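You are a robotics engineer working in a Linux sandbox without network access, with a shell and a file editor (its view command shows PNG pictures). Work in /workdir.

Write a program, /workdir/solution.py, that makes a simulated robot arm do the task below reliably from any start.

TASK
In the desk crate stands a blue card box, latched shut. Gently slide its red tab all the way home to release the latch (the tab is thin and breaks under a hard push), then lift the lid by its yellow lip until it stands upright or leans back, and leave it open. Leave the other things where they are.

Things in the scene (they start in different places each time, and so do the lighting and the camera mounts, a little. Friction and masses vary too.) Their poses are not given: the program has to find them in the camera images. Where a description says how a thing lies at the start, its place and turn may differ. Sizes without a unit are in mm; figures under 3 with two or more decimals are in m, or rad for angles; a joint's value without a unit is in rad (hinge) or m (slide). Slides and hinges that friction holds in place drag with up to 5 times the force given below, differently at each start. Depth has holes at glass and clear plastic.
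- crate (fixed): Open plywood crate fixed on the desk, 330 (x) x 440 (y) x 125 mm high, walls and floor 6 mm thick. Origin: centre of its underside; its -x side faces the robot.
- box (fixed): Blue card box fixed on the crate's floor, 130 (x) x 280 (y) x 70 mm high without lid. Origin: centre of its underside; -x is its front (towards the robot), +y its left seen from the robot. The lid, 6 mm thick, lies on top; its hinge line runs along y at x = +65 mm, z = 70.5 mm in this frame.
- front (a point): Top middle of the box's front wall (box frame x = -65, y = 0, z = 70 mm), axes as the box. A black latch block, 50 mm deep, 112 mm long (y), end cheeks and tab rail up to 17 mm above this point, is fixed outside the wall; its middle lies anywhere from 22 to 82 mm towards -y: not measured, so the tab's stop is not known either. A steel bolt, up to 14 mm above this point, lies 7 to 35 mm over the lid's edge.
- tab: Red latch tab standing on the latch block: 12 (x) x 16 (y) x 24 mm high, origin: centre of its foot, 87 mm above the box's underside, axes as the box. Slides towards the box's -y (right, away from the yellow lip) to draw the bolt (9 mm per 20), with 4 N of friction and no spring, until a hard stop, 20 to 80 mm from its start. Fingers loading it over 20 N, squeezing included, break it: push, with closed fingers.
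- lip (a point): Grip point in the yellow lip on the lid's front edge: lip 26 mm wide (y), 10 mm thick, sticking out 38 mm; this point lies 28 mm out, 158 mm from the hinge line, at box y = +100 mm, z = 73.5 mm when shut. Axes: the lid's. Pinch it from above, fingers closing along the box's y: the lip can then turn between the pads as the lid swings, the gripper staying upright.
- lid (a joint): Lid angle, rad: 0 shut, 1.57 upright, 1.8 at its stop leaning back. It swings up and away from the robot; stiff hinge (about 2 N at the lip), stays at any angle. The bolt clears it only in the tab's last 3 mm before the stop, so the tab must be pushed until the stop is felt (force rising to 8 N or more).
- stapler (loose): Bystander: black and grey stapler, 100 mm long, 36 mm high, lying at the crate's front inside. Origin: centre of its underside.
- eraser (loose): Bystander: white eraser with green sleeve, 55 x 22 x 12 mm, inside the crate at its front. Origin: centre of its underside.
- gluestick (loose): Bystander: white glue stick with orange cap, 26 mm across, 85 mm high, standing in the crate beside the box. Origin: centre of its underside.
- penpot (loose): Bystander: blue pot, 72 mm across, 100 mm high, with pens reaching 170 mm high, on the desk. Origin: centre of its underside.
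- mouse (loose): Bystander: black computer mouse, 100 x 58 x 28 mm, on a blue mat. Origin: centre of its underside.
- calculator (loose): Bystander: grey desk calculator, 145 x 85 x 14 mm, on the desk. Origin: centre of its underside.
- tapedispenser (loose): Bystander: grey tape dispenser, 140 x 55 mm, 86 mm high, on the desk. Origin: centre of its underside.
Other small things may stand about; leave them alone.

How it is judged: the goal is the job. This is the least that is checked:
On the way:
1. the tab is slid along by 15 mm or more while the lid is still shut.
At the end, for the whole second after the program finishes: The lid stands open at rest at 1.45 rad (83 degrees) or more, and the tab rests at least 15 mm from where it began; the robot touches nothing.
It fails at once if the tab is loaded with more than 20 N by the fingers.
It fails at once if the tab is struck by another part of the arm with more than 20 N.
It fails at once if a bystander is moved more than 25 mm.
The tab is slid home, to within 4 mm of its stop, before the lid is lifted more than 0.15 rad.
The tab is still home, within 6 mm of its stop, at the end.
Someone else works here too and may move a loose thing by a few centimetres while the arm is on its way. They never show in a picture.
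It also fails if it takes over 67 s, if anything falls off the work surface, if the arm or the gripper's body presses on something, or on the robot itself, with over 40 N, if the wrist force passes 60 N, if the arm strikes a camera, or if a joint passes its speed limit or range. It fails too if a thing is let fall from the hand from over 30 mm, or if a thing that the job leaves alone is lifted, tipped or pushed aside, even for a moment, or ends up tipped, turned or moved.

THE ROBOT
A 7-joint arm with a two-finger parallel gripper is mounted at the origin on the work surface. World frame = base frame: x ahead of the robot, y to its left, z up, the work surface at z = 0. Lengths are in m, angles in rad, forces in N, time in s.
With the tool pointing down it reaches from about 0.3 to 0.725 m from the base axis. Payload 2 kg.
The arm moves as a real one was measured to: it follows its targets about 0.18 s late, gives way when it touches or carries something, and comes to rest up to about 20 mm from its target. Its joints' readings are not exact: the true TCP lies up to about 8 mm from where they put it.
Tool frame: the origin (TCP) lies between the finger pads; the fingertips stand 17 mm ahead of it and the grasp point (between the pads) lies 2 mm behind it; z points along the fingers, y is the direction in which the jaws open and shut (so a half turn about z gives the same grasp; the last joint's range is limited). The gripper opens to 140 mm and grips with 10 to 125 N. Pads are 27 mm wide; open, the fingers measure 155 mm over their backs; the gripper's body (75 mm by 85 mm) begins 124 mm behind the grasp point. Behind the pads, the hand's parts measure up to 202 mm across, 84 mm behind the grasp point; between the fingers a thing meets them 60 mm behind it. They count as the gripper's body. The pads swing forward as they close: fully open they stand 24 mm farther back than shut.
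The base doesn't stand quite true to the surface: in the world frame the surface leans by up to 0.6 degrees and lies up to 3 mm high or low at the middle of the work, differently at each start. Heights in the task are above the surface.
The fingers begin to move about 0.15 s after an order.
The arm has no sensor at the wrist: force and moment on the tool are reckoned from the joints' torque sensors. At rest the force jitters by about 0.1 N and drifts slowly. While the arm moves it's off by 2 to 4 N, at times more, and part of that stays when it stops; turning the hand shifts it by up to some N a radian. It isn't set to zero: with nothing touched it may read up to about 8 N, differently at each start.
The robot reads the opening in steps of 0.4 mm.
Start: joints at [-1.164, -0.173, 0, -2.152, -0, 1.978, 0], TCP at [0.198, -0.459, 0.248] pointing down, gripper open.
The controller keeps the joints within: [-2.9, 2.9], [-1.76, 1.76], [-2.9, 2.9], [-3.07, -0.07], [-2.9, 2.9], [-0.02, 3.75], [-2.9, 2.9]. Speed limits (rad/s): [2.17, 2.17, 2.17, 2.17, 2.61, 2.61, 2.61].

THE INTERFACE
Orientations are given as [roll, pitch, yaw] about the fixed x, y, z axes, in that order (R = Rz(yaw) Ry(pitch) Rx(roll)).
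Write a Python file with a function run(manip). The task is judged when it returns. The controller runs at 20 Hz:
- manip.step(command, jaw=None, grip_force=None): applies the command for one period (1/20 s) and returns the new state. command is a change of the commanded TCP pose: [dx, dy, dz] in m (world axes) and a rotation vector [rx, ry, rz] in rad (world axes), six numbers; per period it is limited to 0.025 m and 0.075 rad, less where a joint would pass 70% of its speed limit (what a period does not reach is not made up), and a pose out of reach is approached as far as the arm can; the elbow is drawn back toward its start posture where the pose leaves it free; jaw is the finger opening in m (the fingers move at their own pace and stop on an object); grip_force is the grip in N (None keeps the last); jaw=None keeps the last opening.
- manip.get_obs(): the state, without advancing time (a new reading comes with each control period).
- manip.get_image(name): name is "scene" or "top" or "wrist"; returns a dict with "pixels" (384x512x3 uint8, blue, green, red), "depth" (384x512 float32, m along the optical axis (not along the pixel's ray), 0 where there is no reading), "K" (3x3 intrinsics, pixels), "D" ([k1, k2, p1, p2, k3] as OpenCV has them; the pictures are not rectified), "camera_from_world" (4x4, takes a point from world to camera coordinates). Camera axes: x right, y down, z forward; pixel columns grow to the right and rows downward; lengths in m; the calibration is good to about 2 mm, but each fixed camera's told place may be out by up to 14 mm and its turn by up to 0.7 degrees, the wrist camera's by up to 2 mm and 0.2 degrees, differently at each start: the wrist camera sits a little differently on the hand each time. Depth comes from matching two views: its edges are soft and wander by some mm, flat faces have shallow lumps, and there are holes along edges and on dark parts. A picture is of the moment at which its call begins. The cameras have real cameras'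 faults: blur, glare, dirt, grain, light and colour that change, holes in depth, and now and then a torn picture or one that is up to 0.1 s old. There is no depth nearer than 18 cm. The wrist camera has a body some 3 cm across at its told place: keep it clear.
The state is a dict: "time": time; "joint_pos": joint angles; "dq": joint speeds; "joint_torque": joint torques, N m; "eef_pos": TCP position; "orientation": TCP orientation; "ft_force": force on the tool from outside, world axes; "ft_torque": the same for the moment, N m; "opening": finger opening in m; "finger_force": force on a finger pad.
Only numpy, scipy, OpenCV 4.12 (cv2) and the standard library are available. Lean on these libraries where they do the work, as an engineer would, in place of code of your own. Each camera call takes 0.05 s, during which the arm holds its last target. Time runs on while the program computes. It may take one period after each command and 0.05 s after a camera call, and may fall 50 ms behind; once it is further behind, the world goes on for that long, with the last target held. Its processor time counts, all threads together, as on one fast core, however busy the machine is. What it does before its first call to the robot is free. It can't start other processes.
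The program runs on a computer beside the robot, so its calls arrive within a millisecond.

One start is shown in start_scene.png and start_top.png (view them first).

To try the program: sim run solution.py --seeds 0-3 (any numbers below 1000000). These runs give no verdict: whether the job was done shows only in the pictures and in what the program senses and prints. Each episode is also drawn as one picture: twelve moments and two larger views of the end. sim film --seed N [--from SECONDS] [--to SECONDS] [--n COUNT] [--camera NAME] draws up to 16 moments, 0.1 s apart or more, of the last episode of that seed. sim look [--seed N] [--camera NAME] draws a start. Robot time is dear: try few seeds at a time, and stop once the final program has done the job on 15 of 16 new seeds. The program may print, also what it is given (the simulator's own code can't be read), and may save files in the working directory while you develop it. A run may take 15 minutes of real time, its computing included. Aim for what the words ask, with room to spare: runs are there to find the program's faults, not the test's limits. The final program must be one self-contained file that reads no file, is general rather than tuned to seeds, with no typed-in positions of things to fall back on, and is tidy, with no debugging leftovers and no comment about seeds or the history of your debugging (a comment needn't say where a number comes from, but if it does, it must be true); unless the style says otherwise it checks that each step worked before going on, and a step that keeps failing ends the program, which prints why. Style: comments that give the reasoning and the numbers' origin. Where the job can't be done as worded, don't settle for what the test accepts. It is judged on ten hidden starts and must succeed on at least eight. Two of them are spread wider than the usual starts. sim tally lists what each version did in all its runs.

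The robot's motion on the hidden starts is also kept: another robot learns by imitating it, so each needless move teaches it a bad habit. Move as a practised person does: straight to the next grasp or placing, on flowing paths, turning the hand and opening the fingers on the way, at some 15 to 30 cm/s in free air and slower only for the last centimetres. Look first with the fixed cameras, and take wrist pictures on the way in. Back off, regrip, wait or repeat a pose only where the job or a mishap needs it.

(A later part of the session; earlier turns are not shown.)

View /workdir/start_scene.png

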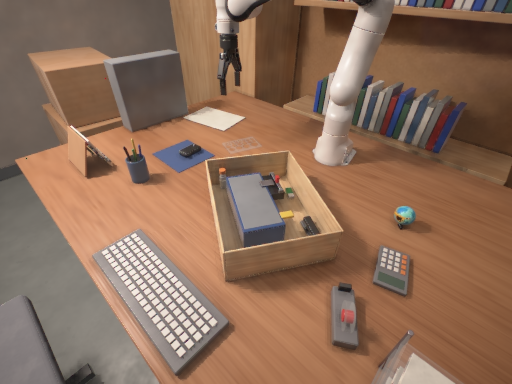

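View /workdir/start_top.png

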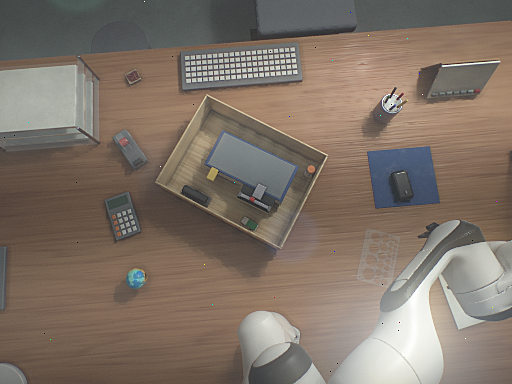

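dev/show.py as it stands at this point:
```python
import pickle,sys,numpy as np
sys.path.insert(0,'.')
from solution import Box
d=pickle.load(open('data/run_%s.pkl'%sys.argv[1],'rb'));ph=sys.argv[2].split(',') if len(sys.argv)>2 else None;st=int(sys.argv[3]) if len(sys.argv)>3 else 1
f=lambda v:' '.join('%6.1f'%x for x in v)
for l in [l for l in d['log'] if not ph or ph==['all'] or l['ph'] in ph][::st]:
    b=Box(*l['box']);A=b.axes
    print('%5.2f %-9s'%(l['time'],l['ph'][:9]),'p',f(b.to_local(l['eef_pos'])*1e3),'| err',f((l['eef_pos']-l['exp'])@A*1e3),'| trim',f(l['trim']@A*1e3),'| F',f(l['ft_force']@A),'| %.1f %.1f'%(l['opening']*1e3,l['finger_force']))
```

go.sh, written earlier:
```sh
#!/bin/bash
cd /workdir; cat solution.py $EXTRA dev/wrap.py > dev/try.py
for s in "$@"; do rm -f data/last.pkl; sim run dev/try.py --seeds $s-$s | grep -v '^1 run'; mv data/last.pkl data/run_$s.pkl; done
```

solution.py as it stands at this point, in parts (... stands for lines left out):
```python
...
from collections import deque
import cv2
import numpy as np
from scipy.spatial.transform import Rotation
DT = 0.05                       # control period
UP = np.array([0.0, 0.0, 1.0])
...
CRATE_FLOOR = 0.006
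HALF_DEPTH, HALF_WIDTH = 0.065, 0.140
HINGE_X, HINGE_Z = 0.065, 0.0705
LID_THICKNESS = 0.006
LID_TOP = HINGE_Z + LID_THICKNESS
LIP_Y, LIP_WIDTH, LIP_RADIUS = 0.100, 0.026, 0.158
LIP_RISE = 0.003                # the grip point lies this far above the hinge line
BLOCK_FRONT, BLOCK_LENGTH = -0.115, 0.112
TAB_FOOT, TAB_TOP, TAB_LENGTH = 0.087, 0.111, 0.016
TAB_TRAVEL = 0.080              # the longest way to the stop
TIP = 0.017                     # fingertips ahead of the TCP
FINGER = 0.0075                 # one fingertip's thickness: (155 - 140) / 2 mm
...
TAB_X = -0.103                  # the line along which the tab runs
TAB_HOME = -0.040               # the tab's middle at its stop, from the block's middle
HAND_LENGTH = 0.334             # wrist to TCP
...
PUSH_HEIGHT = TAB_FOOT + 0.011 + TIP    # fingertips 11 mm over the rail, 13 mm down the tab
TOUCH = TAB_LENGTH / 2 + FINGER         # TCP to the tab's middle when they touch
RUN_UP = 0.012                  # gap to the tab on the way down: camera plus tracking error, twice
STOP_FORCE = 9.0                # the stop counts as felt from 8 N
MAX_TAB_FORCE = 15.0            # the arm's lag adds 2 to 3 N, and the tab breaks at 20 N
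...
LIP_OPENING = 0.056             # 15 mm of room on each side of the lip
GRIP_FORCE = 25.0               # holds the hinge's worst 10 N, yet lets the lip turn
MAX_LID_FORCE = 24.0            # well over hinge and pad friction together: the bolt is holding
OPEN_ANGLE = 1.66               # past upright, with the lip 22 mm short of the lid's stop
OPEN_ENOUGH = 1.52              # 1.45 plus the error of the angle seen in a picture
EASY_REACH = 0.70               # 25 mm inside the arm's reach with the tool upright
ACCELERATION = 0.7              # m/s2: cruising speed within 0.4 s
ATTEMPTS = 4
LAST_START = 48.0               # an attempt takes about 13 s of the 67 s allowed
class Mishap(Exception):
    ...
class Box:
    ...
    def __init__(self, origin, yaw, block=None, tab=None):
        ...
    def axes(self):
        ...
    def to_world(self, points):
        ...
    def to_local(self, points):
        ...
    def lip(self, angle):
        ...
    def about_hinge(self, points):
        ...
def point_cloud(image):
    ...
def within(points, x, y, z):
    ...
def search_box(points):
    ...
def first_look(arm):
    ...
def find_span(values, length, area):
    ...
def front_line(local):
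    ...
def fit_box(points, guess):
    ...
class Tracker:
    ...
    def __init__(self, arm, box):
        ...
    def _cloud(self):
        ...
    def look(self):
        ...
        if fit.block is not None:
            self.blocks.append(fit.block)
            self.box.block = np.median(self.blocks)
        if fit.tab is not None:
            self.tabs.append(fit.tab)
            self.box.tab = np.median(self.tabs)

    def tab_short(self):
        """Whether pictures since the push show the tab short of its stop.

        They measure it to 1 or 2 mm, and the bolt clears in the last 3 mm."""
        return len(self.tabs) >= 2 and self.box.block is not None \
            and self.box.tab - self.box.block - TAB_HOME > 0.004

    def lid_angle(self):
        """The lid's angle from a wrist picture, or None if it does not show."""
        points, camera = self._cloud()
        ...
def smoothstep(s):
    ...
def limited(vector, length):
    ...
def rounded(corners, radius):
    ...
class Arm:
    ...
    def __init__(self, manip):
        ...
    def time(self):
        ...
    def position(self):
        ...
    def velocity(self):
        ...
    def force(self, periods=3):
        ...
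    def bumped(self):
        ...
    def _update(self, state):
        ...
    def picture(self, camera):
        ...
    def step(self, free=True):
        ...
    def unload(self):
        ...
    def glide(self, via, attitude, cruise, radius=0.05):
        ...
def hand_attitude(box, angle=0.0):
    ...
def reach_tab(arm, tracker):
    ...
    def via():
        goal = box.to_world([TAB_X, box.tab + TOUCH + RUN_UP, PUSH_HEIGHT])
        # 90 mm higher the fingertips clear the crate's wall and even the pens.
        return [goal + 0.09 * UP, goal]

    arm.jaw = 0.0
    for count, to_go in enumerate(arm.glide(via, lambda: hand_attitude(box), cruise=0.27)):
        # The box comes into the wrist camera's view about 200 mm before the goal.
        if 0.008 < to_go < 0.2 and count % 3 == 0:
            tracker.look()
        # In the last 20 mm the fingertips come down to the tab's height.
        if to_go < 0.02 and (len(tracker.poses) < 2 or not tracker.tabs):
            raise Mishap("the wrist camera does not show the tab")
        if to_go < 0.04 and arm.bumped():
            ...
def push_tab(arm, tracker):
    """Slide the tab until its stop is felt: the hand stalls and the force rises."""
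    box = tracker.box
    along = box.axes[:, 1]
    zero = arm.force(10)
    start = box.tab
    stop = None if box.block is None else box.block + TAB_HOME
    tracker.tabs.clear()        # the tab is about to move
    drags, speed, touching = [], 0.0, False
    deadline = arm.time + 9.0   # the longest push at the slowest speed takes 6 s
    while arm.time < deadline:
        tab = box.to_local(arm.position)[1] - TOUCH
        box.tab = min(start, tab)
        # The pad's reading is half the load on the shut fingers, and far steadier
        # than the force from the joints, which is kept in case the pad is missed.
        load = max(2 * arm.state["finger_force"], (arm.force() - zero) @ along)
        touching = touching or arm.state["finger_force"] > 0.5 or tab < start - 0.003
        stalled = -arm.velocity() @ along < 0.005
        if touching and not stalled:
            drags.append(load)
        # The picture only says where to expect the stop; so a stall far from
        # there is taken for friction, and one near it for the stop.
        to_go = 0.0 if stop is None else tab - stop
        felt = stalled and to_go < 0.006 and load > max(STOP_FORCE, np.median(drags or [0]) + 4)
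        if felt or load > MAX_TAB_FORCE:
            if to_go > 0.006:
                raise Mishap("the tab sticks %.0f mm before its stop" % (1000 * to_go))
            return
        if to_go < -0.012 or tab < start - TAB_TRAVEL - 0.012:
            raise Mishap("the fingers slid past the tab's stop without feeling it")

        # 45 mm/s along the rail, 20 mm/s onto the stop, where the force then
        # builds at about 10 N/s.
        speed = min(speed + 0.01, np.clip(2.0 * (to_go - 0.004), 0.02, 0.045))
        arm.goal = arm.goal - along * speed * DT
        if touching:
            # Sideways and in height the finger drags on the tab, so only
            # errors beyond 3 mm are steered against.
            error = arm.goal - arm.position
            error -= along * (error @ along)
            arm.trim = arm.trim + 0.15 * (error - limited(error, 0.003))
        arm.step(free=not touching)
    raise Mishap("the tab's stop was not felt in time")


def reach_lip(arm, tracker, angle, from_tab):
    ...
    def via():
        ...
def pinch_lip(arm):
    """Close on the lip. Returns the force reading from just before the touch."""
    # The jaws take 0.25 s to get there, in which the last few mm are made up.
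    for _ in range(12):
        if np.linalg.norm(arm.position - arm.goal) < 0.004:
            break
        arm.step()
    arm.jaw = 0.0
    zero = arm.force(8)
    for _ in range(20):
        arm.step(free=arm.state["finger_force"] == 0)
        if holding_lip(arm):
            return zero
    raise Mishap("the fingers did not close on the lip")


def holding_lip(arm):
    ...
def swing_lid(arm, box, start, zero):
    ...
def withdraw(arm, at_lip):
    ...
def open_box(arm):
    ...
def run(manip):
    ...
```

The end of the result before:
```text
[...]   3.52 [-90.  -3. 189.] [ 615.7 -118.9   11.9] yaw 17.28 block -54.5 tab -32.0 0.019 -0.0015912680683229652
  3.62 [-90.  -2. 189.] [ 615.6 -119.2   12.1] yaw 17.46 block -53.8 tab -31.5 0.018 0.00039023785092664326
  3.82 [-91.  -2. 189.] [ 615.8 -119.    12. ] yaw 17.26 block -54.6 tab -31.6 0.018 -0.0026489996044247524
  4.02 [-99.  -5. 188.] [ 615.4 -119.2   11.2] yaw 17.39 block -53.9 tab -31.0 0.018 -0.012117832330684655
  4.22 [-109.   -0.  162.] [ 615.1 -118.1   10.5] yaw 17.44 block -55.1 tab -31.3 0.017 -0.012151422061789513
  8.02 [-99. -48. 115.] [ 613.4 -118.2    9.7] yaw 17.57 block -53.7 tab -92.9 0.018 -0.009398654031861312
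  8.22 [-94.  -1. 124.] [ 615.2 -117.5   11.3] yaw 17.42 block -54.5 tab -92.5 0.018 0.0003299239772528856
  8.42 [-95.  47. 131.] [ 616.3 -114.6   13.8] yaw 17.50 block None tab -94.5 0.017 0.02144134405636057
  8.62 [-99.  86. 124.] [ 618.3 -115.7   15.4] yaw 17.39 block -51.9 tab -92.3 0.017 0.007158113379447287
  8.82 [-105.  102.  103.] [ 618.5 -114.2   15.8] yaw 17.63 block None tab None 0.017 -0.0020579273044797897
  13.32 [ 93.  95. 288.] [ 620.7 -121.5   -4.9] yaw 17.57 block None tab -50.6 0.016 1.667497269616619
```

```bash
cd /workdir; python3 dev/show.py 20 reach_lip,pinch_lip 1; python3 dev/show.py 9 reach_lip,pinch_lip 2
```

View /workdir/pics/film_15_20.png

```text
 7.57 reach_lip p -103.7  -77.9  113.6 | err    0.0   -1.6   -0.4 | trim    3.4  -14.1    0.8 | F   -3.7    6.1    3.0 | -0.0 4.8
 7.62 reach_lip p -103.7  -77.8  113.6 | err    0.0   -4.9   -1.3 | trim    1.7   -7.1    0.4 | F   -2.8    4.2    3.6 | -0.0 4.6
 7.67 reach_lip p -103.6  -77.5  113.5 | err    0.1   -9.7   -2.7 | trim    0.9   -3.5    0.2 | F   -4.0    3.0    4.1 | -0.0 3.5
 7.72 reach_lip p -103.6  -76.8  113.3 | err    0.2  -15.8   -4.6 | trim    0.4   -1.8    0.1 | F   -1.7   -1.9    0.2 | -0.0 0.3
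 7.77 reach_lip p -102.8  -76.3  113.0 | err    0.9  -23.8   -6.9 | trim    0.2   -0.9    0.1 | F   -0.4   -3.8    1.3 | -0.0 0.0
 7.82 reach_lip p -101.9  -74.7  112.5 | err    1.4  -32.6   -9.0 | trim    0.1   -0.4    0.0 | F    0.6   -4.0    1.0 | -0.0 0.0
 7.87 reach_lip p -101.4  -71.2  112.2 | err    1.5  -40.0  -10.7 | trim    0.1   -0.2    0.0 | F    1.1   -6.6    1.4 | 0.0 0.0
 7.92 reach_lip p -100.8  -65.4  112.2 | err    1.5  -45.1  -11.8 | trim   -0.2   -0.5    1.4 | F    0.2   -6.6   -0.9 | 0.0 0.0
 7.97 reach_lip p  -99.9  -57.4  112.8 | err    1.7  -48.1  -12.1 | trim   -0.8    0.7    2.8 | F   -0.4   -5.9   -1.4 | 0.0 0.0
 8.02 reach_lip p  -98.6  -47.6  114.0 | err    2.3  -49.2  -11.6 | trim   -1.7    2.4    4.1 | F    0.0   -5.1    0.4 | 0.0 0.0
 8.12 reach_lip p  -95.6  -24.9  119.0 | err    3.8  -47.8   -8.3 | trim   -3.0    4.0    5.1 | F    0.9   -3.2   -0.7 | -0.0 0.0
 8.17 reach_lip p  -94.3  -13.1  121.7 | err    4.3  -47.1   -6.0 | trim   -4.4    5.1    5.8 | F    0.7   -3.9    0.8 | -0.0 0.0
 8.22 reach_lip p  -93.6   -1.2  124.2 | err    4.2  -46.2   -3.9 | trim   -5.6    5.3    6.1 | F   -2.3   -5.4    0.3 | 0.0 0.0
 8.32 reach_lip p  -93.7   24.3  128.4 | err    2.6  -42.5    0.3 | trim   -6.7    5.1    5.7 | F    0.2   -5.2   -0.4 | 22.3 0.0
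 8.37 reach_lip p  -94.2   36.1  130.1 | err    1.4  -41.5    3.6 | trim   -7.4    4.8    5.3 | F    1.5   -6.4    1.4 | 34.8 0.0
 8.42 reach_lip p  -94.9   47.3  131.3 | err    0.1  -39.2    7.8 | trim   -7.8    4.3    4.8 | F   -0.1   -6.5    0.5 | 47.2 0.0
 8.52 reach_lip p  -96.2   69.2  130.3 | err   -2.0  -28.6   18.4 | trim   -7.7    4.1    4.2 | F    0.5   -0.8    0.5 | 56.0 0.0
 8.57 reach_lip p  -96.9   78.9  129.0 | err   -2.8  -20.5   22.8 | trim   -7.5    4.0    3.5 | F    0.1   -2.6    1.4 | 56.0 0.0
 8.62 reach_lip p  -97.1   87.0  126.5 | err   -3.1  -12.8   25.4 | trim   -7.2    3.7    3.0 | F   -0.6   -4.4    1.8 | 56.0 0.0
 8.72 reach_lip p  -99.7   97.2  114.4 | err   -4.5   -1.7   24.0 | trim   -6.6    3.7    2.3 | F    0.6   -1.1    0.5 | 56.0 0.0
 8.77 reach_lip p -101.2  100.5  109.0 | err   -6.5    1.2   21.4 | trim   -5.8    3.6    1.6 | F    0.9   -5.2    0.6 | 56.0 0.0
 8.82 reach_lip p -102.6  102.1  104.2 | err   -8.1    2.6   19.1 | trim   -4.8    3.4    1.1 | F    0.5   -3.2    1.3 | 56.0 0.0
 8.92 reach_lip p -106.1  102.8   93.7 | err  -10.4    3.2   14.6 | trim   -2.9    3.2    0.3 | F   -1.1   -3.1    0.3 | 56.0 0.0
 8.97 reach_lip p -106.2  103.0   90.2 | err  -11.1    3.3   12.5 | trim   -1.3    2.9   -0.6 | F   -0.5   -6.0   -0.0 | 56.0 0.0
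 9.02 reach_lip p -105.5  103.0   87.1 | err  -10.8    3.2   10.8 | trim    0.2    2.5   -1.3 | F   -0.2   -5.3    0.8 | 56.0 0.0
 9.07 reach_lip p -104.4  102.8   84.3 | err  -10.0    3.0    9.1 | trim    1.3    2.0   -1.9 | F    0.2   -4.9    0.9 | 56.0 0.0
 9.12 reach_lip p -103.3  102.8   81.4 | err   -9.0    2.9    6.2 | trim    2.3    1.6   -2.4 | F    0.1   -3.6    1.2 | 56.0 0.0
 9.17 pinch_lip p -102.4  103.1   78.6 | err   -8.1    3.2    3.4 | trim    3.1    1.1   -2.7 | F   -0.4   -3.5    0.3 | 56.0 0.0
 9.22 pinch_lip p -101.6  103.5   76.0 | err   -7.3    3.5    0.8 | trim    4.0    0.6   -2.7 | F   -0.7   -3.0   -0.0 | 56.0 0.0
 9.27 pinch_lip p -101.1  103.8   73.9 | err   -6.8    3.9   -1.3 | trim    4.9    0.0   -2.5 | F    0.3   -2.0    1.4 | 56.0 0.0
 9.32 pinch_lip p -100.5  104.0   72.4 | err   -6.2    4.1   -2.8 | trim    5.8   -0.6   -2.0 | F   -0.4   -3.7    1.0 | 56.0 0.0
 9.37 pinch_lip p  -99.9  104.0   71.7 | err   -5.6    4.1   -3.6 | trim    6.7   -1.3   -1.5 | F   -0.0   -5.3    2.4 | 56.0 0.0
 9.42 pinch_lip p  -99.0  103.7   71.5 | err   -4.7    3.7   -3.7 | trim    7.4   -1.8   -1.0 | F    0.6   -5.7    3.1 | 56.0 0.0
 9.47 pinch_lip p  -97.8  103.0   71.8 | err   -3.5    3.1   -3.4 | trim    8.0   -2.3   -0.6 | F    1.2   -3.5    2.1 | 56.0 0.0
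 9.52 pinch_lip p  -96.4  102.2   72.4 | err   -2.1    2.3   -2.8 | trim    8.3   -2.6   -0.3 | F    1.1   -3.2    1.0 | 56.0 0.0
 9.57 pinch_lip p  -95.1  101.4   73.2 | err   -0.8    1.5   -2.1 | trim    8.3   -2.7   -0.1 | F    1.3   -4.0    0.5 | 56.0 0.0
 9.62 pinch_lip p  -93.9  100.6   73.9 | err    0.4    0.7   -1.4 | trim    8.2   -2.8   -0.0 | F   -0.2   -5.0    0.2 | 56.0 0.0
 9.67 pinch_lip p  -93.0  100.0   74.4 | err    1.3    0.1   -0.8 | trim    7.9   -2.7    0.0 | F    0.3   -4.5   -0.5 | 56.0 0.0
 9.72 pinch_lip p  -92.4   99.5   74.8 | err    1.9   -0.4   -0.4 | trim    7.6   -2.6    0.0 | F    1.2   -5.1    0.7 | 56.0 0.0
 9.77 pinch_lip p  -92.1   99.2   75.0 | err    2.2   -0.7   -0.2 | trim    7.3   -2.5    0.0 | F    0.9   -5.0    0.5 | 46.1 0.0
 9.82 pinch_lip p  -92.1   99.1   75.1 | err    2.2   -0.8   -0.2 | trim    7.0   -2.4    0.1 | F   -0.1   -5.0    0.6 | 33.7 0.0
 9.87 pinch_lip p  -91.9  100.3   75.1 | err    2.4    0.4   -0.1 | trim    6.7   -2.3    0.1 | F   -4.9   -2.1    8.3 | 24.5 28.5
 6.38 reach_lip p -105.2  -80.8  112.5 | err    0.0   -1.6   -0.4 | trim    2.9  -13.2    0.4 | F   -5.3   10.3    0.2 | -0.0 4.8
 6.48 reach_lip p -105.0  -80.2  112.4 | err    0.2   -9.5   -2.6 | trim    0.7   -3.3    0.1 | F   -4.6    3.9   -1.1 | -0.0 1.9
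 6.58 reach_lip p -104.4  -78.8  112.3 | err    0.7  -23.4   -6.4 | trim    0.2   -0.8    0.0 | F   -3.0    1.3   -2.9 | -0.0 0.0
 6.68 reach_lip p -102.4  -72.7  112.3 | err    1.8  -38.6   -9.6 | trim    0.0   -0.2    0.0 | F   -2.6   -1.6   -3.5 | 0.0 0.0
 6.78 reach_lip p  -99.3  -58.5  113.1 | err    3.5  -46.2  -10.8 | trim   -1.4    0.1    2.1 | F   -2.1   -0.7   -2.7 | 0.0 0.0
 6.93 reach_lip p  -93.7  -25.7  117.3 | err    6.6  -46.2   -8.6 | trim   -4.6    2.7    4.2 | F   -1.8    0.5   -2.9 | -0.0 0.0
 7.03 reach_lip p  -91.9   -3.4  121.3 | err    6.6  -45.8   -5.9 | trim   -8.2    3.7    5.6 | F   -2.3   -1.4   -3.4 | -0.0 0.0
 7.18 reach_lip p  -91.8   31.7  128.6 | err    4.0  -43.5    0.9 | trim  -10.9    4.1    5.7 | F   -0.4   -0.9   -0.7 | 34.8 0.0
 7.33 reach_lip p  -94.4   65.9  130.4 | err   -0.1  -31.0   16.3 | trim  -12.2    3.8    5.3 | F   -2.1    0.7    0.2 | 56.0 0.0
 7.43 reach_lip p  -98.4   85.4  127.9 | err   -4.4  -14.5   25.3 | trim  -11.8    3.3    4.5 | F   -1.7    0.8   -1.7 | 56.0 0.0
 7.58 reach_lip p -106.6  100.9  114.6 | err  -12.0    1.3   25.6 | trim   -8.1    2.8    2.4 | F   -2.5    1.2   -1.0 | 56.0 0.0
 7.73 reach_lip p -108.7  102.6  100.0 | err  -13.5    2.8   19.8 | trim   -3.8    2.8   -0.3 | F   -1.9    0.2   -1.5 | 56.0 0.0
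 7.83 reach_lip p -106.7  103.1   91.6 | err  -12.2    3.2   14.5 | trim   -0.2    2.4   -2.9 | F   -1.5    0.1   -3.3 | 56.0 0.0
 7.93 reach_lip p -104.0  103.6   83.1 | err   -9.8    3.7    7.8 | trim    2.1    1.3   -4.2 | F   -0.8    0.8   -2.2 | 56.0 0.0
 8.03 pinch_lip p -102.4  103.6   75.5 | err   -8.2    3.7    0.2 | trim    4.2    0.1   -4.1 | F   -3.7   -0.4   -4.9 | 56.0 0.0
 8.13 pinch_lip p -101.2  102.9   71.0 | err   -7.0    2.9   -4.3 | trim    6.4   -0.9   -2.9 | F   -3.6    1.5   -3.1 | 56.0 0.0
 8.23 pinch_lip p  -99.0  101.7   70.1 | err   -4.8    1.7   -5.2 | trim    8.2   -1.4   -1.5 | F   -3.8    2.4   -3.2 | 56.0 0.0
 8.33 pinch_lip p  -95.5  100.6   71.5 | err   -1.3    0.6   -3.8 | trim    8.8   -1.5   -0.6 | F   -4.3    0.3   -1.9 | 56.0 0.0
 8.43 pinch_lip p  -92.4   99.9   73.4 | err    1.8   -0.0   -2.0 | trim    8.2   -1.5   -0.2 | F   -3.2    1.4   -3.2 | 56.0 0.0
 8.53 pinch_lip p  -90.8   99.9   74.5 | err    3.4   -0.1   -0.8 | trim    7.1   -1.5   -0.0 | F   -3.5    0.3   -3.3 | 56.0 0.0
 8.63 pinch_lip p  -90.6  100.0   74.7 | err    3.6    0.1   -0.7 | trim    6.2   -1.5    0.2 | F   -3.8    2.2   -3.0 | 33.7 0.0
```

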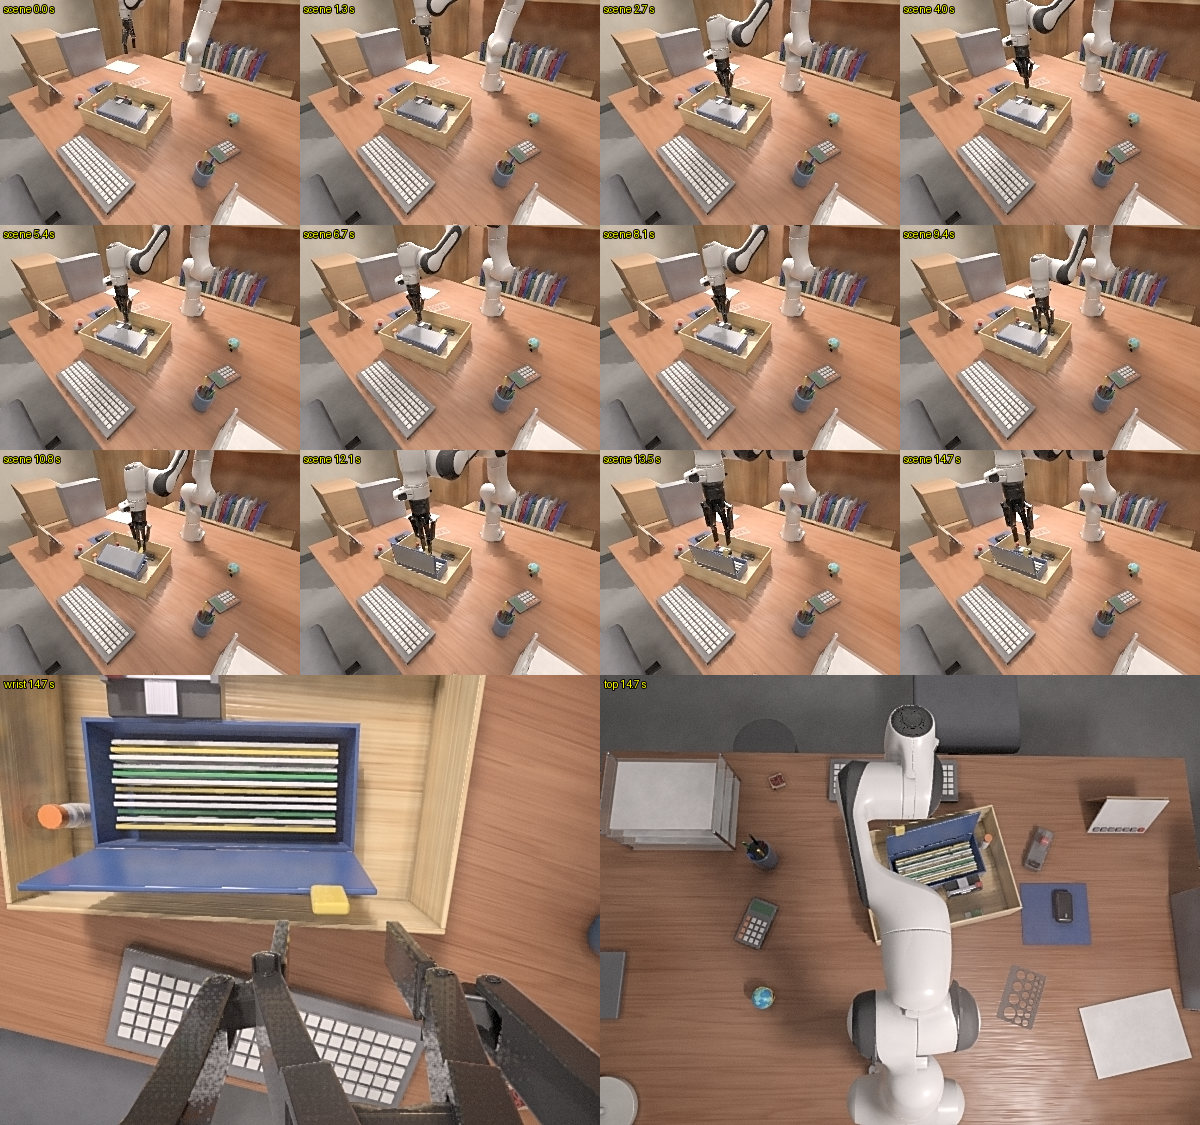

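```bash
cd /workdir; python3 - <<'E'
s=open('solution.py').read()
def rep(a,b):
    global s
    assert s.count(a)==1,a
    s=s.replace(a,b)
rep('''        # In the last 20 mm the fingertips come down to the tab's height.
        if to_go < 0.02 and (len(tracker.poses) < 2 or not tracker.tabs):
            raise Mishap("the wrist camera does not show the tab")
''','''        # The last 13 mm are beside the tab, so by now it must have been seen.
        if to_go < 0.028:
            tracker.make_sure()
''')
rep('''    def tab_short(self):
        """Whether pictures since the push show the tab short of its stop.

        They measure it to 1 or 2 mm, and the bolt clears in the last 3 mm."""
''','''    def make_sure(self):
        """Take further pictures if too few have shown the box and its tab.

        Coming in from the box's front, the fingers hide the latch until late."""
        for _ in range(10):
            if len(self.poses) == self.poses.maxlen and self.tabs:
                return
            self.look()
        raise Mishap("the wrist camera does not show the tab")

    def tab_short(self):
        """Whether pictures since the push show the tab short of its stop.

        The bolt clears in the last 3 mm, and pictures are good to about 2 mm."""
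''')
rep("- TAB_HOME > 0.004","- TAB_HOME > 0.005")
rep('''        felt = stalled and to_go < 0.006 and load > max(STOP_FORCE, np.median(drags or [0]) + 4)
        if felt or load > MAX_TAB_FORCE:
            if to_go > 0.006:
                raise Mishap("the tab sticks %.0f mm before its stop" % (1000 * to_go))
            return
''','''        if to_go < 0.01:
            needed = np.clip(np.median(drags or [0]) + 4, STOP_FORCE, MAX_TAB_FORCE)
            if load > (needed if stalled else MAX_TAB_FORCE):
                return
        elif load > MAX_TAB_FORCE:
            raise Mishap("the tab sticks %.0f mm before its stop" % (1000 * to_go))
''')
rep('''    # The jaws take 0.25 s to get there, in which the last few mm are made up.
''','''    # The jaws take 0.35 s to get there, in which the trim makes up the last 8 mm.
''')
rep("arm.goal) < 0.004:","arm.goal) < 0.008:")
open('solution.py','w').write(s)
E
cat > dev/inj1.py <<'E'

# faults: first push ends 12 mm early; first swing drops the lip at 0.7 rad; lean forced
EASY_REACH = 0.60
_n={'p':0,'s':0}
_p0,_h0=push_tab,holding_lip
def _short(arm,tracker):
    b=tracker.box;tracker.tabs.clear()
    while b.to_local(arm.position)[1]-TOUCH>b.block+TAB_HOME+.016:
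        arm.goal=arm.goal-b.axes[:,1]*.03*DT;arm.step(free=False)
    b.tab=b.to_local(arm.position)[1]-TOUCH
def push_tab(arm,tracker):
    _n['p']+=1
    return _short(arm,tracker) if _n['p']==1 else _p0(arm,tracker)
def holding_lip(arm):
    if _n['s']==0 and arm.position[2]>.18: _n['s']=1;arm.jaw=.05
    return _h0(arm)
E
cat > dev/inj2.py <<'E'

# fault: first push ends early and the pictures miss it, so the lid is pulled against the bolt
_n={'p':0}
_p0=push_tab
def _short(arm,tracker):
    b=tracker.box;tracker.tabs.clear()
    while b.to_local(arm.position)[1]-TOUCH>b.block+TAB_HOME+.016:
        arm.goal=arm.goal-b.axes[:,1]*.03*DT;arm.step(free=False)
    b.tab=b.to_local(arm.position)[1]-TOUCH
def push_tab(arm,tracker):
    _n['p']+=1
    return _short(arm,tracker) if _n['p']==1 else _p0(arm,tracker)
Tracker.tab_short=lambda s:False
E
EXTRA=dev/inj1.py dev/go.sh 20;  EXTRA=dev/inj2.py dev/go.sh 5; python3 dev/show.py 20 all 5;  python3 dev/show.py 5 swing_lid,withdraw 2 | head -24
```

```text
seed 20: ran (20.72 s, 0.37 s of it while the program computed)
  peaks (forces smoothed over 0.04 s; joint_speed as a share of its limit): {'wrist_N': 10.06, 'joint_speed': 0.33}
  printed:
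    Mishap: the tab is not home
    Mishap: the lip slipped from the fingers
    The lid stands open at 1.69 rad (seen).
seed 20 drawn, picture: /workdir/pics/film_16_20.png
seed 5: ran (20.02 s, 0.33 s of it while the program computed)
  peaks (forces smoothed over 0.04 s; joint_speed as a share of its limit): {'wrist_N': 34.04, 'joint_speed': 0.31}
  printed:
    Mishap: the lid does not yield at 0.02 rad
    The lid stands open at 1.66 rad (seen).
seed 5 drawn, picture: /workdir/pics/film_17_5.png
 0.42 reach_tab p -493.7 -211.9  239.8 | err   -1.5   -0.8    0.1 | trim    0.0    0.0   -0.0 | F    2.9   -2.7   -0.4 | 140.2 0.0
 0.67 reach_tab p -486.1 -209.9  238.6 | err  -37.1  -21.6    2.8 | trim    1.8    1.3   -0.1 | F    2.5   -1.3    1.5 | 105.0 0.0
 0.92 reach_tab p -434.1 -187.3  231.4 | err  -44.6  -30.5    0.9 | trim    3.2    6.2    1.6 | F    1.9   -2.6   -0.9 | 42.8 0.0
 1.17 reach_tab p -368.1 -147.1  229.6 | err  -38.1  -21.8    4.4 | trim   -1.1    7.3    2.5 | F    1.5   -2.1    0.7 | 0.0 0.0
 1.42 reach_tab p -315.5 -112.9  226.8 | err  -45.0  -19.0    6.9 | trim   -1.3    4.6    0.5 | F    1.0   -3.6    0.1 | 0.0 0.0
 1.67 reach_tab p -259.9  -80.4  221.5 | err  -48.8  -17.9    6.8 | trim    1.8    1.7   -1.7 | F    1.2   -4.0    0.2 | 0.0 0.0
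 1.97 reach_tab p -192.8  -42.2  210.3 | err  -53.1  -17.4    2.4 | trim    7.0   -3.9   -1.1 | F   -0.5   -5.1   -0.6 | 0.0 0.0
 2.32 reach_tab p -111.8   -7.6  191.3 | err   -8.8   -2.2   38.2 | trim    9.6   -7.2   -1.7 | F    1.4   -3.0    2.6 | 0.0 0.0
 2.77 reach_tab p  -97.0   -7.0  124.7 | err    6.5   -3.1    5.5 | trim    5.4   -5.2   -0.6 | F    1.4   -5.4    1.0 | 0.0 0.0
 3.02 _short    p  -98.6   -6.0  117.5 | err    4.5   -0.4    2.6 | trim    1.7   -3.4   -0.2 | F    0.9   -4.9    0.4 | 0.0 0.0
 3.27 _short    p -101.4   -7.3  114.3 | err    1.6    5.7   -0.5 | trim    1.7   -3.4   -0.2 | F    0.3   -5.4    2.0 | 0.0 0.0
 3.52 _short    p -104.7  -13.5  114.3 | err   -1.6    7.1   -0.6 | trim    1.7   -3.4   -0.2 | F   -0.7   -4.5    0.5 | 0.0 0.0
 3.77 _short    p -105.8  -16.0  114.2 | err   -2.7   12.1   -0.6 | trim    1.7   -3.4   -0.2 | F    1.9   -2.3    2.7 | -0.0 2.0
 4.02 _short    p -105.8  -18.7  114.2 | err   -2.7   16.9   -0.6 | trim    1.7   -3.4   -0.2 | F   -0.9   -0.2    1.0 | -0.0 2.1
 4.27 _short    p -106.1  -26.9  114.3 | err   -3.0   16.1   -0.6 | trim    1.7   -3.4   -0.2 | F    0.9   -0.7    3.1 | -0.0 2.1
 4.52 _short    p -106.3  -35.5  114.3 | err   -3.2   15.1   -0.5 | trim    1.7   -3.4   -0.2 | F   -1.9   -0.4    2.7 | -0.0 2.1
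 4.77 _short    p -106.5  -43.6  114.4 | err   -3.5   14.4   -0.5 | trim    1.7   -3.4   -0.2 | F   -1.7    0.6    3.3 | -0.0 2.1
 5.02 _short    p -106.7  -51.8  114.4 | err   -3.6   13.7   -0.5 | trim    1.7   -3.4   -0.2 | F   -2.9   -0.6    3.5 | -0.0 2.1
 5.27 _short    p -107.0  -59.5  114.4 | err   -3.9   13.5   -0.4 | trim    1.7   -3.4   -0.2 | F   -3.1    0.2    2.9 | -0.0 2.1
 5.52 reach_lip p -107.3  -66.9  114.5 | err    0.0   -4.4   -1.2 | trim    1.5   -3.3    0.0 | F   -1.4   -0.2    3.9 | -0.0 2.1
 5.77 reach_lip p -103.5  -60.1  113.8 | err    2.6  -39.3   -9.7 | trim    0.0   -0.1    0.0 | F   -1.1   -4.6   -0.9 | -0.0 0.0
 6.02 reach_lip p  -96.9  -16.6  117.3 | err    4.1  -50.4   -9.9 | trim   -5.5    6.3    6.0 | F    0.4   -5.8    0.0 | -0.0 0.0
 6.37 withdraw  p  -95.9   70.4  131.0 | err   -1.3  -17.5   -6.6 | trim   -5.9    2.8   -2.7 | F    1.1   -2.9    1.3 | 55.6 0.0
 6.62 withdraw  p  -95.0   90.2  137.4 | err   -0.4    2.3  -28.6 | trim   -0.2    0.1   -0.1 | F   -0.5   -4.7   -0.7 | 56.0 0.0
 6.87 withdraw  p  -92.6   83.3  162.9 | err    2.0   -4.6  -22.9 | trim   -1.7    3.5    6.0 | F   -0.6   -4.3   -0.1 | 56.0 0.0
 7.12 withdraw  p  -93.1   85.6  189.5 | err    1.5   -2.3   -6.2 | trim   -2.5    5.6    8.4 | F    0.4   -5.2    1.9 | 56.0 0.0
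 7.57 reach_tab p  -97.5   87.2  195.0 | err    0.8   16.2    1.2 | trim   -3.2    6.0    6.7 | F    0.0   -3.3   -1.9 | 46.1 0.0
 7.92 reach_tab p -102.5   47.7  200.7 | err   -1.0   63.5    0.6 | trim   -1.2    1.5    3.5 | F    0.2   -3.1   -0.8 | 0.0 0.0
 8.27 reach_tab p -108.7  -41.4  189.1 | err   -6.7   13.4   39.0 | trim    2.3   -4.2   -0.8 | F   -2.2   -6.2    1.8 | 0.0 0.0
 8.57 reach_tab p -101.7  -58.1  138.6 | err    0.4   -2.4   13.0 | trim    6.9   -6.9    0.7 | F    0.4   -3.3   -0.0 | 0.0 0.0
 8.87 push_tab  p  -97.5  -60.2  120.8 | err    5.1   -4.3    5.4 | trim    4.7   -3.4    1.6 | F   -0.5   -6.2    0.9 | 0.0 0.0
 9.12 push_tab  p  -99.1  -59.0  116.3 | err    3.5    3.8    1.0 | trim    1.9   -1.1   -0.3 | F    0.6   -4.6    1.1 | 0.0 0.0
 9.37 push_tab  p -100.7  -61.2  115.8 | err    1.9    9.2    0.5 | trim   -0.2   -2.6   -0.7 | F    0.3   -4.9    2.4 | 0.0 0.0
 9.62 push_tab  p -104.8  -67.7  115.6 | err   -2.1    8.3    0.3 | trim    0.2   -4.7   -1.0 | F    2.8   -1.0    1.2 | -0.0 1.9
 9.87 push_tab  p -104.6  -67.9  115.6 | err   -2.0   13.1    0.3 | trim    0.2   -4.7   -1.0 | F    1.0    0.0    2.1 | -0.0 2.0
10.12 push_tab  p -104.7  -71.0  115.6 | err   -2.1   15.0    0.3 | trim    0.2   -4.7   -1.0 | F    0.0   -0.8    2.3 | -0.0 2.1
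10.37 push_tab  p -104.9  -76.8  115.7 | err   -2.3   14.1    0.3 | trim    0.2   -4.7   -1.0 | F    0.6    0.2    4.2 | -0.0 2.1
10.62 push_tab  p -104.9  -78.0  115.7 | err   -2.3   18.0    0.3 | trim    0.2   -4.7   -1.0 | F   -1.1    3.8    3.9 | -0.0 3.9
10.87 reach_lip p -104.9  -78.1  115.7 | err    0.0   -4.9   -1.3 | trim    0.6   -6.4   -0.4 | F   -1.8    4.3    5.2 | -0.0 4.4
11.12 reach_lip p -103.0  -70.6  114.6 | err    1.0  -39.2  -10.2 | trim    0.0   -0.2   -0.0 | F   -0.2   -6.8    1.5 | -0.0 0.0
11.42 reach_lip p  -94.7  -12.0  122.2 | err    4.6  -46.0   -6.0 | trim   -4.8    4.2    5.7 | F    0.8   -5.4   -0.4 | 0.0 0.0
11.77 reach_lip p  -98.2   70.4  129.9 | err   -2.7  -27.6   18.3 | trim   -8.7    2.3    4.3 | F    0.9   -3.5   -1.1 | 56.0 0.0
12.07 reach_lip p -103.7  102.7  104.3 | err   -9.0    3.1   19.3 | trim   -5.6    1.2    1.0 | F   -1.0   -3.0    0.5 | 56.0 0.0
12.37 reach_lip p -103.3  102.9   81.2 | err   -9.0    3.0    6.0 | trim    1.6   -0.6   -2.6 | F   -0.6   -3.8    1.8 | 56.0 0.0
12.62 pinch_lip p  -99.8  103.7   71.5 | err   -5.6    3.7   -3.8 | trim    6.2   -3.2   -1.5 | F   -0.4   -4.0   -0.5 | 56.0 0.0
12.87 swing_lid p  -95.2  100.9   73.1 | err   -1.0    1.0   -3.1 | trim    7.6   -4.5   -0.1 | F   -3.1   -3.4    1.9 | 24.5 29.0
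13.12 swing_lid p  -95.1  100.8   73.3 | err   -2.6    0.9  -22.6 | trim    6.6   -4.0   -0.1 | F   -4.0   -2.5   -3.4 | 24.5 28.5
13.37 swing_lid p  -94.4  100.6   83.3 | err  -11.1    0.7  -46.6 | trim    5.5   -3.3   -0.1 | F   -3.2   -1.3   -5.5 | 24.5 28.5
13.62 swing_lid p  -88.7  100.5  114.5 | err  -22.0    0.6  -46.9 | trim    4.4   -1.8    0.1 | F   -5.3   -2.8   -2.7 | 24.5 28.9
13.87 swing_lid p  -74.1  100.4  149.5 | err  -30.5    0.5  -38.8 | trim    3.2   -1.0    0.5 | F   -6.8   -1.1   -2.6 | 24.5 29.1
14.12 swing_lid p  -53.4  100.2  178.0 | err  -38.3    0.2  -31.3 | trim    1.9   -0.1    1.4 | F   -7.3   -2.0   -0.4 | 24.5 29.5
14.37 withdraw  p  -17.6  100.0  212.4 | err   -8.9    0.4   -9.3 | trim   10.4    0.4    0.7 | F   -0.8   -3.0    2.4 | 50.1 0.0
14.62 withdraw  p   -5.4   98.3  223.2 | err    3.2   -1.2  -22.8 | trim    0.3    0.0    0.0 | F   -1.4   -4.1   -0.2 | 56.0 0.0
14.87 withdraw  p   -4.6   93.7  242.8 | err    4.0   -5.9  -25.9 | trim   -1.0    4.1    6.6 | F   -1.3   -5.4   -0.8 | 56.0 0.0
15.12 withdraw  p   -6.3   98.6  274.0 | err    2.4   -0.9   -6.0 | trim   -4.0    5.7    8.1 | F   -1.4   -4.9    1.5 | 56.0 0.0
15.42 reach_lip p   -9.1   99.6  284.4 | err    7.0   -1.6    1.9 | trim   -0.4    0.5   -0.3 | F   -0.6   -3.1   -1.2 | 56.0 0.0
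15.67 reach_lip p  -16.9   96.6  275.2 | err   24.0   -3.6   32.7 | trim   -1.4    1.6    0.3 | F    0.9   -3.8    1.3 | 56.0 0.0
15.92 reach_lip p  -44.2  103.3  234.8 | err    2.1    3.3   25.3 | trim   -2.8    1.3   -0.4 | F    0.9   -4.4    1.9 | 56.0 0.0
16.17 reach_lip p  -50.3  103.5  204.8 | err   -3.9    3.5   12.1 | trim   -1.1   -1.6   -2.3 | F    1.3   -4.7   -0.6 | 56.0 0.0
16.42 pinch_lip p  -48.9  101.0  188.5 | err   -2.6    1.0    2.8 | trim    0.8   -2.8   -2.3 | F   -1.7   -6.1    0.8 | 56.0 0.0
16.67 pinch_lip p  -47.7  100.0  184.0 | err   -1.4   -0.0   -1.7 | trim    2.0   -3.2   -1.6 | F   -3.8   -1.2    4.1 | 24.5 28.3
16.92 swing_lid p  -47.7  100.1  184.1 | err  -12.5    0.1  -11.4 | trim    0.8   -2.7   -0.4 | F   -2.5   -3.9    1.1 | 24.5 28.1
17.17 swing_lid p  -43.3  100.0  188.4 | err  -36.7    0.0  -25.5 | trim   -0.0   -2.7    0.4 | F   -2.8   -2.9   -6.0 | 24.5 27.2
17.42 swing_lid p  -22.8   99.6  204.1 | err  -49.6   -0.4  -21.9 | trim   -0.2   -2.5    0.6 | F   -4.7   -2.6   -4.1 | 24.5 27.1
17.67 swing_lid p    9.7   99.0  220.2 | err  -52.3   -1.0  -10.3 | trim   -0.4   -1.9    1.1 | F   -5.3   -3.7    1.6 | 24.5 27.1
17.92 swing_lid p   45.7   98.2  228.6 | err  -42.9   -1.8    0.0 | trim   -0.7   -1.6    2.3 | F   -3.1   -2.2    2.2 | 24.5 26.9
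18.17 swing_lid p   75.2   97.4  229.3 | err  -25.1   -2.6    3.0 | trim   -0.8   -1.1    3.6 | F   -4.6   -3.0    3.9 | 24.5 27.0
18.42 withdraw  p   87.2   97.0  227.4 | err   -4.1   -0.1   -1.2 | trim    0.6    0.1    0.1 | F   -0.9   -4.0    0.1 | 34.8 0.0
18.67 withdraw  p   88.4   96.6  228.1 | err   -2.9   -0.5  -24.9 | trim    3.0    0.2    1.7 | F   -0.2   -3.3    2.6 | 56.0 0.0
18.92 withdraw  p   96.0   94.8  253.9 | err    4.7   -2.2  -21.8 | trim   -0.0    1.5    5.2 | F    1.1   -4.7   -1.9 | 56.0 0.0
19.17 withdraw  p   95.8   95.7  279.3 | err    4.6   -1.3   -7.7 | trim   -3.6    2.7    6.9 | F    1.2   -4.3   -1.1 | 56.0 0.0
 7.90 swing_lid p  -92.7   99.9   73.9 | err    1.4    0.1   -2.5 | trim    8.2    3.5    0.4 | F   -2.8   -8.7    2.1 | 24.9 28.6
 8.00 swing_lid p  -92.7   99.9   73.9 | err    1.2    0.0   -7.5 | trim    7.3    3.2    0.4 | F   -4.1   -7.3    2.3 | 24.9 28.7
 8.10 swing_lid p  -92.6   99.9   74.0 | err    0.5    0.0  -16.2 | trim    6.6    2.7    0.4 | F   -4.1   -6.3   -0.3 | 24.9 28.4
 8.20 swing_lid p  -92.5   99.9   74.3 | err   -1.3    0.1  -28.6 | trim    6.0    2.4    0.4 | F   -4.1   -6.0   -4.6 | 24.9 28.0
 8.30 swing_lid p  -92.4   99.9   75.7 | err   -4.6    0.0  -41.0 | trim    5.4    2.2    0.4 | F   -2.9   -5.2   -7.6 | 24.9 27.9
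 8.40 swing_lid p  -92.3   99.7   77.3 | err   -9.1   -0.1  -53.0 | trim    5.1    2.2    0.4 | F    1.8   -3.0  -21.7 | 24.5 26.5
 8.50 swing_lid p  -92.2   99.7   77.7 | err  -14.7   -0.1  -65.5 | trim    5.6    2.6    0.4 | F    2.7   -1.6  -30.1 | 24.5 25.7
 8.60 withdraw  p  -92.1   99.6   78.0 | err   -0.0    0.0   -0.9 | trim    5.1    0.7   16.2 | F    0.6   -1.4  -30.2 | 24.5 25.9
 8.70 withdraw  p  -91.8   99.8   77.6 | err    0.3    0.2   -1.2 | trim    1.3    0.2    4.0 | F    0.8   -6.4    0.4 | 34.8 0.0
 8.80 withdraw  p  -88.8  100.7   80.8 | err    3.3    1.1   -3.3 | trim    0.3    0.0    1.0 | F   -1.1   -5.4    0.7 | 55.6 0.0
 8.90 withdraw  p  -88.4  100.9   81.3 | err    3.6    1.3  -15.0 | trim    0.6   -0.2    5.0 | F   -0.8   -6.6   -0.7 | 56.0 0.0
 9.00 withdraw  p  -87.8  101.2   83.7 | err    4.3    1.6  -25.4 | trim   -0.6   -0.7    5.0 | F   -1.5   -5.2   -2.5 | 56.0 0.0
 9.10 withdraw  p  -84.9  102.0   91.9 | err    7.1    2.4  -26.8 | trim   -3.1   -1.4    3.6 | F   -1.0   -4.5   -1.3 | 56.0 0.0
 9.20 withdraw  p  -84.4  101.3  103.2 | err    7.7    1.7  -22.7 | trim   -5.9   -2.1    4.5 | F    1.3   -4.5   -1.1 | 56.0 0.0
 9.30 withdraw  p  -85.9  100.1  114.9 | err    6.2    0.5  -16.5 | trim   -7.8   -2.2    6.2 | F   -0.6   -5.2    0.5 | 56.0 0.0
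 9.40 withdraw  p  -88.0   99.3  125.3 | err    4.1   -0.2  -10.3 | trim   -8.8   -2.1    7.2 | F    1.1   -4.8   -1.5 | 56.0 0.0
 9.50 withdraw  p  -90.0   99.0  133.4 | err    2.0   -0.6   -5.3 | trim   -9.3   -1.9    7.1 | F   -0.1   -6.3   -1.1 | 56.0 0.0
15.20 swing_lid p  -92.3  100.0   74.1 | err    1.8    0.1   -2.4 | trim    8.8    2.8    0.4 | F   -5.0   -7.6    0.4 | 24.5 29.4
15.30 swing_lid p  -92.3   99.9   74.0 | err    1.6   -0.0   -7.4 | trim    7.8    2.6    0.4 | F   -6.2   -6.6    1.5 | 24.5 29.5
15.40 swing_lid p  -92.3   99.9   74.1 | err    0.9   -0.0  -16.2 | trim    6.7    2.4    0.4 | F   -5.6   -6.4   -0.8 | 24.5 29.3
15.50 swing_lid p  -92.3   99.9   74.3 | err   -1.1   -0.0  -28.7 | trim    5.7    2.1    0.4 | F   -4.4   -5.7   -5.8 | 24.5 28.8
15.60 swing_lid p  -92.1   99.8   75.8 | err   -4.3   -0.1  -40.9 | trim    4.8    2.0    0.4 | F   -2.9   -4.6   -8.3 | 24.5 28.8
15.70 swing_lid p  -91.6   99.6   82.0 | err   -8.4   -0.3  -48.2 | trim    4.3    2.0    0.4 | F   -4.3   -7.3   -9.2 | 24.5 28.7
15.80 swing_lid p  -90.2   99.4   92.9 | err  -12.8   -0.5  -50.3 | trim    4.0    1.8    0.5 | F   -2.8   -4.1   -9.2 | 24.5 28.6
```

View /workdir/pics/film_16_20.png

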